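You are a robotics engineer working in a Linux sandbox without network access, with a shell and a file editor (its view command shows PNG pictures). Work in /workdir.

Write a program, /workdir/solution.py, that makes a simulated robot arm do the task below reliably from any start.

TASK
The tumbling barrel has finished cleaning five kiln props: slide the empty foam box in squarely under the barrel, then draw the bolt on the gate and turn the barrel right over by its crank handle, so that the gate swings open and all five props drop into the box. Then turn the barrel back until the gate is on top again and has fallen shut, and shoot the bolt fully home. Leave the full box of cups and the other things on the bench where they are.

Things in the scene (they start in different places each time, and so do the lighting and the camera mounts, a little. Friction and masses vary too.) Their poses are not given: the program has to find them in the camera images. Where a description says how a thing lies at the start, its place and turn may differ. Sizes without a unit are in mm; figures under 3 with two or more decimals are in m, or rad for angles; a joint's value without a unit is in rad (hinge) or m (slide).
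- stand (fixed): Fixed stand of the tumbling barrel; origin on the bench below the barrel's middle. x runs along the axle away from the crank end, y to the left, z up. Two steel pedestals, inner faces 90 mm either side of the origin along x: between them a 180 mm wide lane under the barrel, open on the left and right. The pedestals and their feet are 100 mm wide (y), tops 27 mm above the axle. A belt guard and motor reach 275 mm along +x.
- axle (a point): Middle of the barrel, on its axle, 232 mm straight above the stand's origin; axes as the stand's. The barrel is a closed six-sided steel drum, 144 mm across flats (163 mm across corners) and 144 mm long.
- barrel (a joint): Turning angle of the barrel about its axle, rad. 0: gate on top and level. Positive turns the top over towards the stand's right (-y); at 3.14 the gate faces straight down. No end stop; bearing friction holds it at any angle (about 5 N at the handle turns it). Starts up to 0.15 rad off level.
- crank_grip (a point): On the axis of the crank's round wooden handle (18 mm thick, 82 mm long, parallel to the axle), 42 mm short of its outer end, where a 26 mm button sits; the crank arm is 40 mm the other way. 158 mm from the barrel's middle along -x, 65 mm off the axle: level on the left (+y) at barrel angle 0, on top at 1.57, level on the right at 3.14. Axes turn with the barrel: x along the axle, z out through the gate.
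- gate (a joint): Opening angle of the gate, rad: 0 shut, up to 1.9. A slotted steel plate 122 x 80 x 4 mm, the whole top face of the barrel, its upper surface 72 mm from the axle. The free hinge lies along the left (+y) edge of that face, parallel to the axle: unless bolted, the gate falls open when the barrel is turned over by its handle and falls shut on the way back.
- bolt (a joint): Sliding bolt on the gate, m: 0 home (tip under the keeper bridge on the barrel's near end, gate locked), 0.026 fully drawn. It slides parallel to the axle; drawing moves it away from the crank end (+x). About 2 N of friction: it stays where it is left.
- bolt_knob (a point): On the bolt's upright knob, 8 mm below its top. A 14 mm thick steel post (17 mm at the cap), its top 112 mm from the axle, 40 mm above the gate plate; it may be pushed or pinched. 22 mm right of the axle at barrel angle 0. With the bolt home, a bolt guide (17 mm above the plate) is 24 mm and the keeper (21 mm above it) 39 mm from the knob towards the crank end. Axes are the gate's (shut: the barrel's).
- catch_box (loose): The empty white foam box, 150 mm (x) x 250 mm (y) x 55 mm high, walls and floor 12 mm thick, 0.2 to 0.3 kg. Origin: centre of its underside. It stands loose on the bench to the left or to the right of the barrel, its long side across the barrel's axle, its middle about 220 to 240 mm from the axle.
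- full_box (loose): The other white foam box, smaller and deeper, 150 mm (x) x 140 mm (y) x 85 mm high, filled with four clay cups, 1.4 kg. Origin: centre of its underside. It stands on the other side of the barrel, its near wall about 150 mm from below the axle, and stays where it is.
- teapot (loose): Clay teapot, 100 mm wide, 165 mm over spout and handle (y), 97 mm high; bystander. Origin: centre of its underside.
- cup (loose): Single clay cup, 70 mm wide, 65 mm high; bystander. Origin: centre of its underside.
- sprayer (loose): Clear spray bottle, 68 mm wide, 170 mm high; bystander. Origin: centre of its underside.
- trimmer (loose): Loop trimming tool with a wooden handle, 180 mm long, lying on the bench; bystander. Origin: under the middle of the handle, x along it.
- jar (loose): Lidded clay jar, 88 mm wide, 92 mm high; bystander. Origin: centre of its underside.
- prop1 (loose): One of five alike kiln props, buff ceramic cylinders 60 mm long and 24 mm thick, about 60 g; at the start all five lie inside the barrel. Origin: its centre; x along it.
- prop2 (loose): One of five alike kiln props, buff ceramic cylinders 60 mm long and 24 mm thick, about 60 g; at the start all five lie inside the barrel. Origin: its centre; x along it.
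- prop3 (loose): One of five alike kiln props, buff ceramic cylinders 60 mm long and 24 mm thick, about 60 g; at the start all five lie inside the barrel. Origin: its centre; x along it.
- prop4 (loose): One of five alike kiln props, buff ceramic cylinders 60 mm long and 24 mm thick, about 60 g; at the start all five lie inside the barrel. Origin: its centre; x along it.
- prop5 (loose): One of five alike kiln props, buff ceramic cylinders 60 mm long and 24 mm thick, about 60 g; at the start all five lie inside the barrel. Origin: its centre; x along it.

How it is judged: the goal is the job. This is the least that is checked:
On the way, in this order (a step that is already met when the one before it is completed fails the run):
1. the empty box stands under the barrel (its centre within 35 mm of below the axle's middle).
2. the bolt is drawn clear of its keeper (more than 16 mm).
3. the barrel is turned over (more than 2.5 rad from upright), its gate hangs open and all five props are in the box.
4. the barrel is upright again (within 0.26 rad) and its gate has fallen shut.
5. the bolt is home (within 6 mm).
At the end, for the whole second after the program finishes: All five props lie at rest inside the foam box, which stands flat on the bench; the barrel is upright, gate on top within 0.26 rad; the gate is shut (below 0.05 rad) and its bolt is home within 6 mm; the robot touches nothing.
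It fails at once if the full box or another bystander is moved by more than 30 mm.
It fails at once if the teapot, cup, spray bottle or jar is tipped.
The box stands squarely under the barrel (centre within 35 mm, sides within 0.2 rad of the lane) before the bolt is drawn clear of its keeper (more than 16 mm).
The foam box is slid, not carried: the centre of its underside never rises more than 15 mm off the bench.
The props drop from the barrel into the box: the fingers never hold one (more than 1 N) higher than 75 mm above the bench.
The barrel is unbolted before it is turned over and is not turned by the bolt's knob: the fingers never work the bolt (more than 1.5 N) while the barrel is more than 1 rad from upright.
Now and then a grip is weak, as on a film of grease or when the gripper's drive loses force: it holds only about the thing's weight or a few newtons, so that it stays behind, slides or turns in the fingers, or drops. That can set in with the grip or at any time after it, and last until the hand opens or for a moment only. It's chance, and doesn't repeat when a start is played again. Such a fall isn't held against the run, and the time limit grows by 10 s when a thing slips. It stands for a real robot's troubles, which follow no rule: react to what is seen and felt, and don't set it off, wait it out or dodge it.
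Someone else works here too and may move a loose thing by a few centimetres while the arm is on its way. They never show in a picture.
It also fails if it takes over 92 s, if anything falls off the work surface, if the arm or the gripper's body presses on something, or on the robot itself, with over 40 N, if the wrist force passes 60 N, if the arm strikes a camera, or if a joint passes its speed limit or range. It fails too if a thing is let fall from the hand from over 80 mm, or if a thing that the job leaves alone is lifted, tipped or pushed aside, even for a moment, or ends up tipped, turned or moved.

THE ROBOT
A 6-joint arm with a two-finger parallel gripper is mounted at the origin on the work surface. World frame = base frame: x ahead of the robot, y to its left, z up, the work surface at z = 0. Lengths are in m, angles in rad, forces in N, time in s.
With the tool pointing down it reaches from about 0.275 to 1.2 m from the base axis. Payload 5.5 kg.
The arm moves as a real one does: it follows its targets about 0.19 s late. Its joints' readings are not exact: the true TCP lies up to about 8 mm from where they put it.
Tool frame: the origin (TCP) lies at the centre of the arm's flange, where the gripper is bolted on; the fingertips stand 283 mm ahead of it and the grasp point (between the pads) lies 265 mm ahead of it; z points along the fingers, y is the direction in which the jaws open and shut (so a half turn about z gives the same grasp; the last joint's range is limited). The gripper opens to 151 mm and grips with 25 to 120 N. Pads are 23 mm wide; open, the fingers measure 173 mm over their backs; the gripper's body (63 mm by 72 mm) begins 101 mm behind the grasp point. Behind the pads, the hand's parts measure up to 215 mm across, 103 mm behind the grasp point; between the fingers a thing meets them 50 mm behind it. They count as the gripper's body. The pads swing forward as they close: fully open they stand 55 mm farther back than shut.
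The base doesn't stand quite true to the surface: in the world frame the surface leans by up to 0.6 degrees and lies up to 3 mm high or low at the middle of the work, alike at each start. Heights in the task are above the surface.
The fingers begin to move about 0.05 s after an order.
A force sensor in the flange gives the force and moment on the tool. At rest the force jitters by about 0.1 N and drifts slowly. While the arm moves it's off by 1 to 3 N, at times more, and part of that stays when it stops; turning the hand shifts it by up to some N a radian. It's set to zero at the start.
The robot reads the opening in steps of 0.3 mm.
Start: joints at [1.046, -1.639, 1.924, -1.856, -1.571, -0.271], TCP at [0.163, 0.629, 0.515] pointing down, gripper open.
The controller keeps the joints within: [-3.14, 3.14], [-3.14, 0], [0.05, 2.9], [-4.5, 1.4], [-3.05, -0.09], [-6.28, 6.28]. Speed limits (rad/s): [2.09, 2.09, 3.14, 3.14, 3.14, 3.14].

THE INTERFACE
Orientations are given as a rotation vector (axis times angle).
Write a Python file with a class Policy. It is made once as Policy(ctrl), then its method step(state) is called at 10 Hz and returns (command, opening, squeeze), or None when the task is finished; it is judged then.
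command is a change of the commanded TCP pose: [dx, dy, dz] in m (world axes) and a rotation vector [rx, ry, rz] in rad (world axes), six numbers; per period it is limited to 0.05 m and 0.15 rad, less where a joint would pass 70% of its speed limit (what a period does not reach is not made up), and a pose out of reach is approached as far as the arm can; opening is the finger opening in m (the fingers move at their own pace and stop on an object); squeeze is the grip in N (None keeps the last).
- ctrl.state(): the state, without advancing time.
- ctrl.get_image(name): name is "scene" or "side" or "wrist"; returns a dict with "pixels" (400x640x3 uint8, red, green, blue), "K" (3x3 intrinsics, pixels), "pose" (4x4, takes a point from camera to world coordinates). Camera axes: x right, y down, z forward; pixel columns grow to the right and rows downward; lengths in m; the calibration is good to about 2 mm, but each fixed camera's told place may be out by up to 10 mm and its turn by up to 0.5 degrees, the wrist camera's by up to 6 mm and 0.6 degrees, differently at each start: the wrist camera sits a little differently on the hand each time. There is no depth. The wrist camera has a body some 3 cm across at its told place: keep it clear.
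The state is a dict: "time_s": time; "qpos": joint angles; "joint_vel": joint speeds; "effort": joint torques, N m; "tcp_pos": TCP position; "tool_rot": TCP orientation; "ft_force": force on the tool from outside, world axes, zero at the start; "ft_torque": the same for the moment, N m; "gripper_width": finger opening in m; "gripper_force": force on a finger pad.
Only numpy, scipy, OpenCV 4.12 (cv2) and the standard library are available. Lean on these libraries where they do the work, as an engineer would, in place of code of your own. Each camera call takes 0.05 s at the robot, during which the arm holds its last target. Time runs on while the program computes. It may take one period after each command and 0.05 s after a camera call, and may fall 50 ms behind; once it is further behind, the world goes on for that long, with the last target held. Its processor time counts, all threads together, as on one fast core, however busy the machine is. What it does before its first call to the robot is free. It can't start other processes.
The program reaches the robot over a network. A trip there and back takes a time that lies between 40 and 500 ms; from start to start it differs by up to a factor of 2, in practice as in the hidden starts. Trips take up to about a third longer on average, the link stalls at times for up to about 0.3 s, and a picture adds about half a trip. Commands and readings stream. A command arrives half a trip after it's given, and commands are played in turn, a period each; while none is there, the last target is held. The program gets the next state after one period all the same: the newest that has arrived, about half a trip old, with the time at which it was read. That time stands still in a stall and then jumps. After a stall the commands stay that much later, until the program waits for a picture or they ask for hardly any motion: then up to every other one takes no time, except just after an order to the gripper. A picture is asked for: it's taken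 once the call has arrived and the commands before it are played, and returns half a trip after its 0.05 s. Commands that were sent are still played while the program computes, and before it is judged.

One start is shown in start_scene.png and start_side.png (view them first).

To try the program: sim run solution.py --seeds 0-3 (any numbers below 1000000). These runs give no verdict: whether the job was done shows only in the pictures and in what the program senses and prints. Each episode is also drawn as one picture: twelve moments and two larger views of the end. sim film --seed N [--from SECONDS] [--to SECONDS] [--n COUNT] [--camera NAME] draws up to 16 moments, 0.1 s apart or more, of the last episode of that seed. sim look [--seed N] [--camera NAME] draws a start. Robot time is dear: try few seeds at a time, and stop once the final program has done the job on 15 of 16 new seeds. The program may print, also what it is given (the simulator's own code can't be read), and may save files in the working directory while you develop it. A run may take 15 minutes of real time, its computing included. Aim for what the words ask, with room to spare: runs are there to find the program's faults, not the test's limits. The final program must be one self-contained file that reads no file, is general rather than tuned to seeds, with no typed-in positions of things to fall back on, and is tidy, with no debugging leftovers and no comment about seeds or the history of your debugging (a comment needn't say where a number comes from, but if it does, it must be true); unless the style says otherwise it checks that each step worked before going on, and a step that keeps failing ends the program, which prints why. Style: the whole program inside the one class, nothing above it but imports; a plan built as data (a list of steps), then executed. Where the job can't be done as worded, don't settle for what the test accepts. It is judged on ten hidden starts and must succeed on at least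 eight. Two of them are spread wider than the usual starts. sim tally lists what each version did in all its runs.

View /workdir/start_scene.png

View /workdir/start_side.png

```bash
cd /workdir; ls -la; sim --help; sim run --help; sim look --help; sim film --help; nproc; python3 -c "import cv2,scipy,numpy;print(cv2.__version__,scipy.__version__,numpy.__version__)"
```

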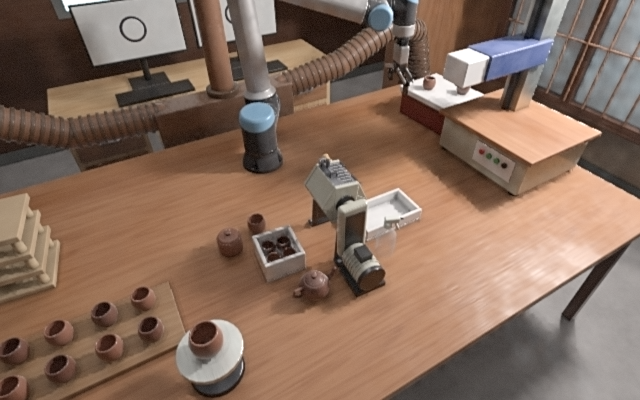

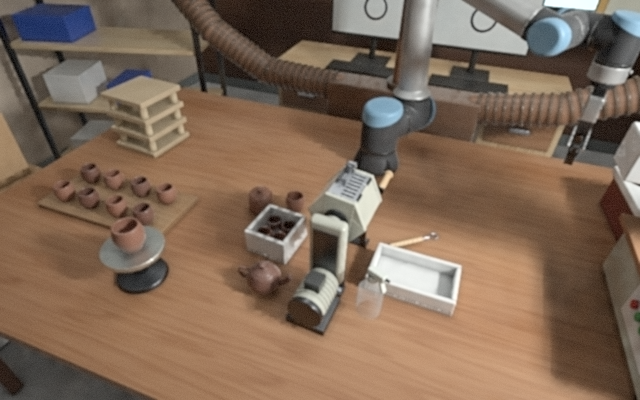

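```text
total 748
drwxr-xr-x  3 agent agent   4096 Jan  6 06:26 .
drwxr-xr-x 23 root  root    4096 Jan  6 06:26 ..
drwxr-xr-x  2 agent agent   4096 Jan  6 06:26 pics
-rw-r--r--  1 agent agent 370170 Jan  1  1970 start_scene.png
-rw-r--r--  1 agent agent 379370 Jan  1  1970 start_side.png
usage: sim [-h] {run,look,film,tally} ...

positional arguments:
  {run,look,film,tally}

options:
  -h, --help            show this help message and exit
usage: sim run [-h] [--seeds SEEDS] [--film] program

positional arguments:
  program

options:
  -h, --help     show this help message and exit
  --seeds SEEDS
  --film
usage: sim look [-h] [--seed SEED] [--camera CAMERA]

options:
  -h, --help       show this help message and exit
  --seed SEED
  --camera CAMERA
usage: sim film [-h] [--seed SEED] [--from START] [--to STOP] [--n N]
                [--camera CAMERA]

options:
  -h, --help       show this help message and exit
  --seed SEED
  --from START
  --to STOP
  --n N
  --camera CAMERA
4
4.12.0 1.16.1 2.3.5
```

```bash
cd /workdir; for s in 0 1 2; do sim look --seed $s; done; sim look --seed 0 --camera wrist; ls pics; sim tally
```

```text
picture: /workdir/pics/look_1.png
picture: /workdir/pics/look_2.png
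picture: /workdir/pics/look_3.png
picture: /workdir/pics/look_4.png
look_1.png
look_2.png
look_3.png
look_4.png
no runs yet
```

View /workdir/pics/look_1.png

View /workdir/pics/look_2.png

View /workdir/pics/look_3.png

View /workdir/pics/look_4.png

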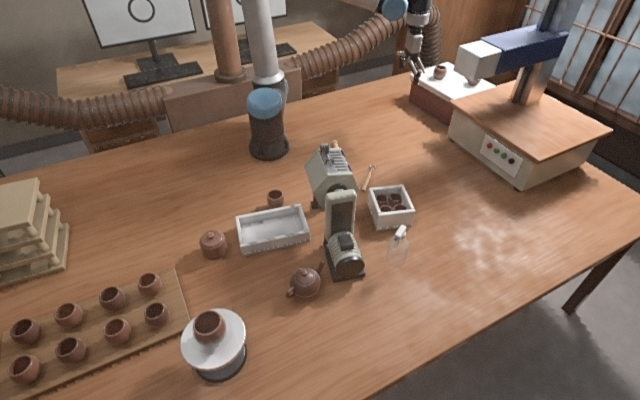

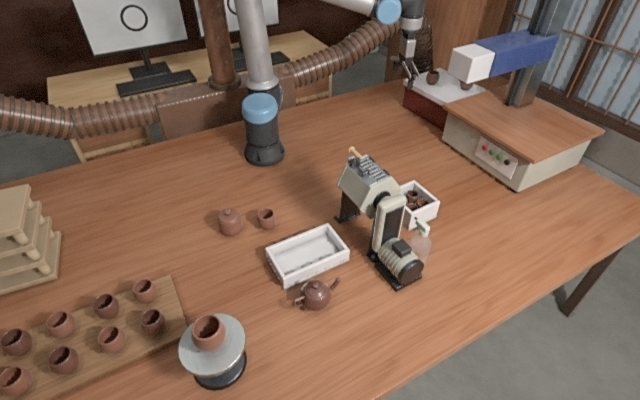

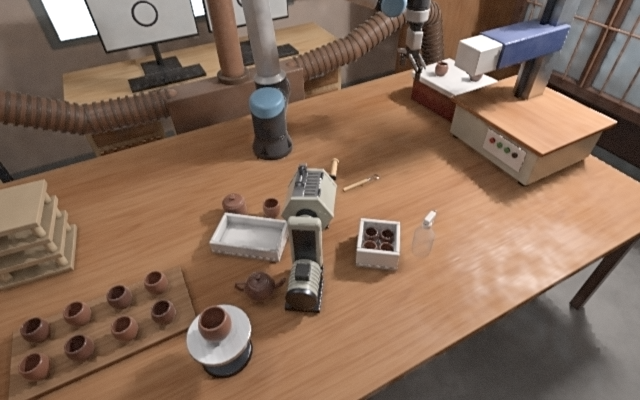

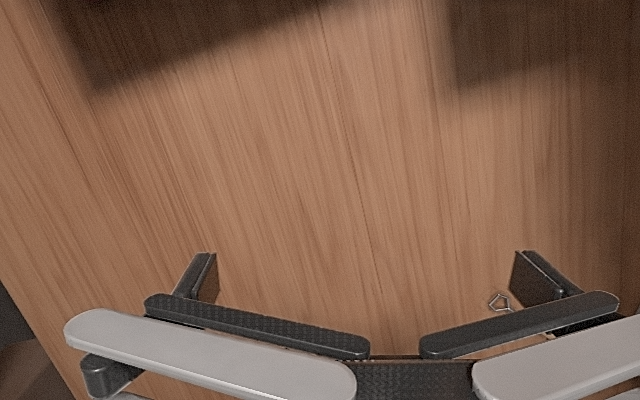

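```bash
mkdir -p /workdir/dev /workdir/data; cd /workdir; cat > dev/probe0.py <<'E'
import numpy as np, pickle, time
from scipy.spatial.transform import Rotation as R
class Policy:
    def __init__(s,ctrl):
        np.set_printoptions(precision=4,suppress=True)
        st=ctrl.state(); print(st)
        d={}
        for n in ['scene','side','wrist']:
            im=ctrl.get_image(n); print(n,im['K'],im['pose'],ctrl.state()['time_s'], im.keys()); d[n]=im
        T=np.eye(4);T[:3,:3]=R.from_rotvec(st['tool_rot']).as_matrix();T[:3,3]=st['tcp_pos']
        print(T); print(np.linalg.inv(T)@d['wrist']['pose'])
        pickle.dump(d,open('/workdir/data/p0.pkl','wb'))
    def step(s,st): return None
E
sim run dev/probe0.py --seeds 0
```

```text
seed 0: ran (2.23 s)
  peaks (forces smoothed over 0.04 s; joint_speed as a share of its limit): {'wrist_N': 0.04, 'joint_speed': 0.0}
  printed:
    {'time_s': 0.0, 'qpos': array([ 1.046 , -1.6387,  1.9242, -1.8563, -1.5708, -0.271 ]), 'joint_vel': array([ 0.0015, -0.0008, -0.0025, -0.0011, -0.0021, -0.0002]), 'effort': array([  0.5503, -40.6248, -47.2411,  -4.5467,   0.023 ,   0.002 ]), 'tcp_pos': array([0.1632, 0.6292, 0.5152]), 'tool_rot': array([ 2.4847,  1.9224, -0.    ]), 'ft_force': array([0., 0., 0.]), 'ft_torque': array([-0.    , -0.0004,  0.0003]), 'gripper_force': 0.0, 'gripper_width': 0.150822}
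    scene [[385.1668   0.     322.4174]
     [  0.     385.1668 196.8654]
     [  0.       0.       1.    ]] [[ 0.4715  0.6118 -0.6351  1.4142]
     [ 0.8818 -0.3185  0.3479 -0.479 ]
     [ 0.0106 -0.7241 -0.6896  1.1093]
     [ 0.      0.      0.      1.    ]] 0.2083 dict_keys(['pixels', 'K', 'pose'])
    side [[399.5573   0.     319.1721]
     [  0.     399.5573 197.7692]
     [  0.       0.       1.    ]] [[-0.339   0.5904 -0.7325  1.4272]
     [ 0.9407  0.2252 -0.2539  0.2482]
     [ 0.0151 -0.7751 -0.6317  0.9228]
     [ 0.      0.      0.      1.    ]] 0.5583 dict_keys(['pixels', 'K', 'pose'])
    wrist [[369.0952   0.     314.8284]
     [  0.     369.0952 203.611 ]
     [  0.       0.       1.    ]] [[ 0.9681 -0.2342 -0.0885  0.163 ]
     [-0.2504 -0.9053 -0.3432  0.7297]
     [ 0.0002  0.3545 -0.9351  0.456 ]
     [ 0.      0.      0.      1.    ]] 0.8417 dict_keys(['pixels', 'K', 'pose'])
    [[ 0.2511  0.968   0.      0.1632]
     [ 0.968  -0.2511 -0.      0.6292]
     [-0.      0.     -1.      0.5152]
     [ 0.      0.      0.      1.    ]]
    [[ 0.0007 -0.9351 -0.3545  0.0972]
     [ 1.      0.0006  0.0005 -0.0254]
     [-0.0002 -0.3545  0.9351  0.0592]
     [ 0.      0.      0.      1.    ]]
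1 run
```

```bash
cd /workdir; cat > dev/probe1.py <<'E'
import numpy as np, pickle, time, os, glob
from scipy.spatial.transform import Rotation as R
class Policy:
    def __init__(s,ctrl):
        np.set_printoptions(precision=4,suppress=True)
        s.c=ctrl; s.st=ctrl.state(); s.p=s.st['tcp_pos'].copy(); s.R=R.from_rotvec(s.st['tool_rot']); s.w=0.151
        s.g=s.run(); s.d=[]
    def step(s,st):
        s.st=st
        c=next(s.g,None)
        return None if c is None else (c,s.w,25)
    def move(s,p,Rr,T):
        n=int(T*10); p0=s.p.copy(); R0=s.R; rv=(Rr*R0.inv()).as_rotvec()
        for i in range(1,n+1):
            u=0.5-0.5*np.cos(np.pi*i/n); pn=p0+u*(np.array(p)-p0); Rn=R.from_rotvec(rv*u)*R0
            c=np.r_[pn-s.p,(Rn*s.R.inv()).as_rotvec()]; s.p=pn; s.R=Rn
            yield c
        for i in range(8):
            yield np.zeros(6)
            if not s.d: print(s.st['time_s'],s.st['tcp_pos']-s.p,np.abs(s.st['joint_vel']).max(),s.st['ft_force'])
    def snap(s,n):
        im=s.c.get_image(n); im['name']=n; im['st']=s.c.state(); s.d.append(im)
    def run(s):
        D=R.from_rotvec([np.pi,0,0])
        yield from s.move([0.68,-0.02,0.78],D,2.5)
        for n in ['wrist','scene','side']: s.snap(n)
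        yield from s.move([0.58,-0.02,0.66],D,1.2); s.snap('wrist')
        s.w=0.04
        yield from s.move([0.60,0.2,0.66],R.from_rotvec([-0.5,0,0])*D,1.5); s.snap('wrist')
        s.w=0.0
        yield from s.move([0.60,-0.25,0.66],R.from_rotvec([0.5,0,0])*D,2.2); s.snap('wrist')
        print(s.st)
        pickle.dump(s.d,open('/workdir/data/p1_%d.pkl'%len(glob.glob('/workdir/data/p1_*')),'wb'))
E
sim run dev/probe1.py --seeds 0; sim run dev/probe1.py --seeds 2;  cat > dev/mont.py <<'E'
import sys,pickle,cv2,numpy as np
d=pickle.load(open(sys.argv[1],'rb'))
ims=[i['pixels'] for i in d if i['name']=='wrist' or len(sys.argv)>3]
while len(ims)%2: ims.append(ims[0]*0)
cv2.imwrite(sys.argv[2],np.vstack([np.hstack(ims[i:i+2]) for i in range(0,len(ims),2)])[...,::-1])
E
python3 dev/mont.py data/p1_0.pkl data/a.png a; python3 dev/mont.py data/p1_1.pkl data/b.png a
```

```text
seed 0: ran (13.72 s)
  peaks (forces smoothed over 0.04 s; joint_speed as a share of its limit): {'wrist_N': 1.27, 'joint_speed': 0.44}
  printed:
    2.525 [-0.0297  0.0383 -0.0153] 0.26043771607744987 [ 4.9798 -6.6884  0.2537]
    2.625 [-0.021   0.0269 -0.0109] 0.16927854360272537 [ 6.0863 -6.9474  0.0536]
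    2.725 [-0.016   0.0204 -0.0083] 0.08547144330624973 [ 5.8285 -6.1369 -0.9026]
    2.8 [-0.0141  0.0179 -0.0074] 0.046890658995559026 [ 5.8267 -6.1869 -0.3976]
    2.925 [-0.0129  0.0162 -0.0067] 0.013056597349799666 [ 5.7421 -6.0402 -0.3107]
    3.0167 [-0.0126  0.0158 -0.0065] 0.007375014738089496 [ 5.162  -6.1665  0.0788]
    3.1 [-0.0125  0.0157 -0.0064] 0.0032477527413969603 [ 5.5595 -5.5406 -0.2313]
    3.2167 [-0.0124  0.0156 -0.0064] 0.0021892904706491793 [ 5.6238 -5.831  -0.1751]
    {'time_s': 12.025, 'qpos': array([-0.7276, -1.6555,  1.6465, -1.2134, -1.2047, -0.7927]), 'joint_vel': array([-0.001 ,  0.0016,  0.0013,  0.0006,  0.0027,  0.0001]), 'effort': array([  0.0177, -39.6568, -47.7107,  -3.2592,   1.0524,  -0.003 ]), 'tcp_pos': array([ 0.5876, -0.2344,  0.6537]), 'tool_rot': array([-2.6417,  0.    , -0.    ]), 'ft_force': array([ 5.4029, -5.5682, -0.0903]), 'ft_torque': array([-1.6223, -0.1475, -0.1612]), 'gripper_force': 0.0, 'gripper_width': 0.0}
seed 0 drawn, picture: /workdir/pics/film_2_0.png
1 run
seed 2: ran (13.2 s, 0.07 s of it while the program computed)
  peaks (forces smoothed over 0.04 s; joint_speed as a share of its limit): {'wrist_N': 1.94, 'joint_speed': 0.44}
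  printed:
    2.5583 [-0.0216  0.0277 -0.0112] 0.1772877787969967 [-1.0479 -1.8433  0.7957]
    2.6583 [-0.0163  0.0208 -0.0085] 0.0944385448628593 [-1.7731 -1.436  -0.2334]
    2.75 [-0.014   0.0177 -0.0073] 0.04346076122683646 [-1.1825 -0.8046 -0.0756]
    2.85 [-0.013   0.0164 -0.0067] 0.01948301296780921 [-1.8916 -0.7893 -0.0593]
    2.9583 [-0.0126  0.0158 -0.0065] 0.008070402114088944 [-1.917  -0.7727 -0.2693]
    3.0417 [-0.0125  0.0157 -0.0064] 0.005134204671711027 [-1.7463 -0.7673 -0.0823]
    3.15 [-0.0124  0.0156 -0.0064] 0.0010800981246002048 [-1.441  -0.8477 -0.1779]
    3.25 [-0.0124  0.0156 -0.0063] 0.001931295215698951 [-1.7266 -1.115  -0.1742]
    {'time_s': 11.575, 'qpos': array([-0.7275, -1.6555,  1.6465, -1.2134, -1.2047, -0.7927]), 'joint_vel': array([ 0.001 ,  0.0005, -0.0015,  0.0033,  0.0002, -0.0019]), 'effort': array([  0.0094, -39.6527, -47.7085,  -3.2588,   1.0511,   0.0025]), 'tcp_pos': array([ 0.5876, -0.2344,  0.6537]), 'tool_rot': array([-2.6417,  0.    ,  0.    ]), 'ft_force': array([-1.6908, -1.2337, -0.6552]), 'ft_torque': array([-1.4697, -0.0063, -0.0456]), 'gripper_force': 0.0, 'gripper_width': 0.0}
seed 2 drawn, picture: /workdir/pics/film_3_2.png
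1 run
```

View /workdir/data/a.png

View /workdir/data/b.png

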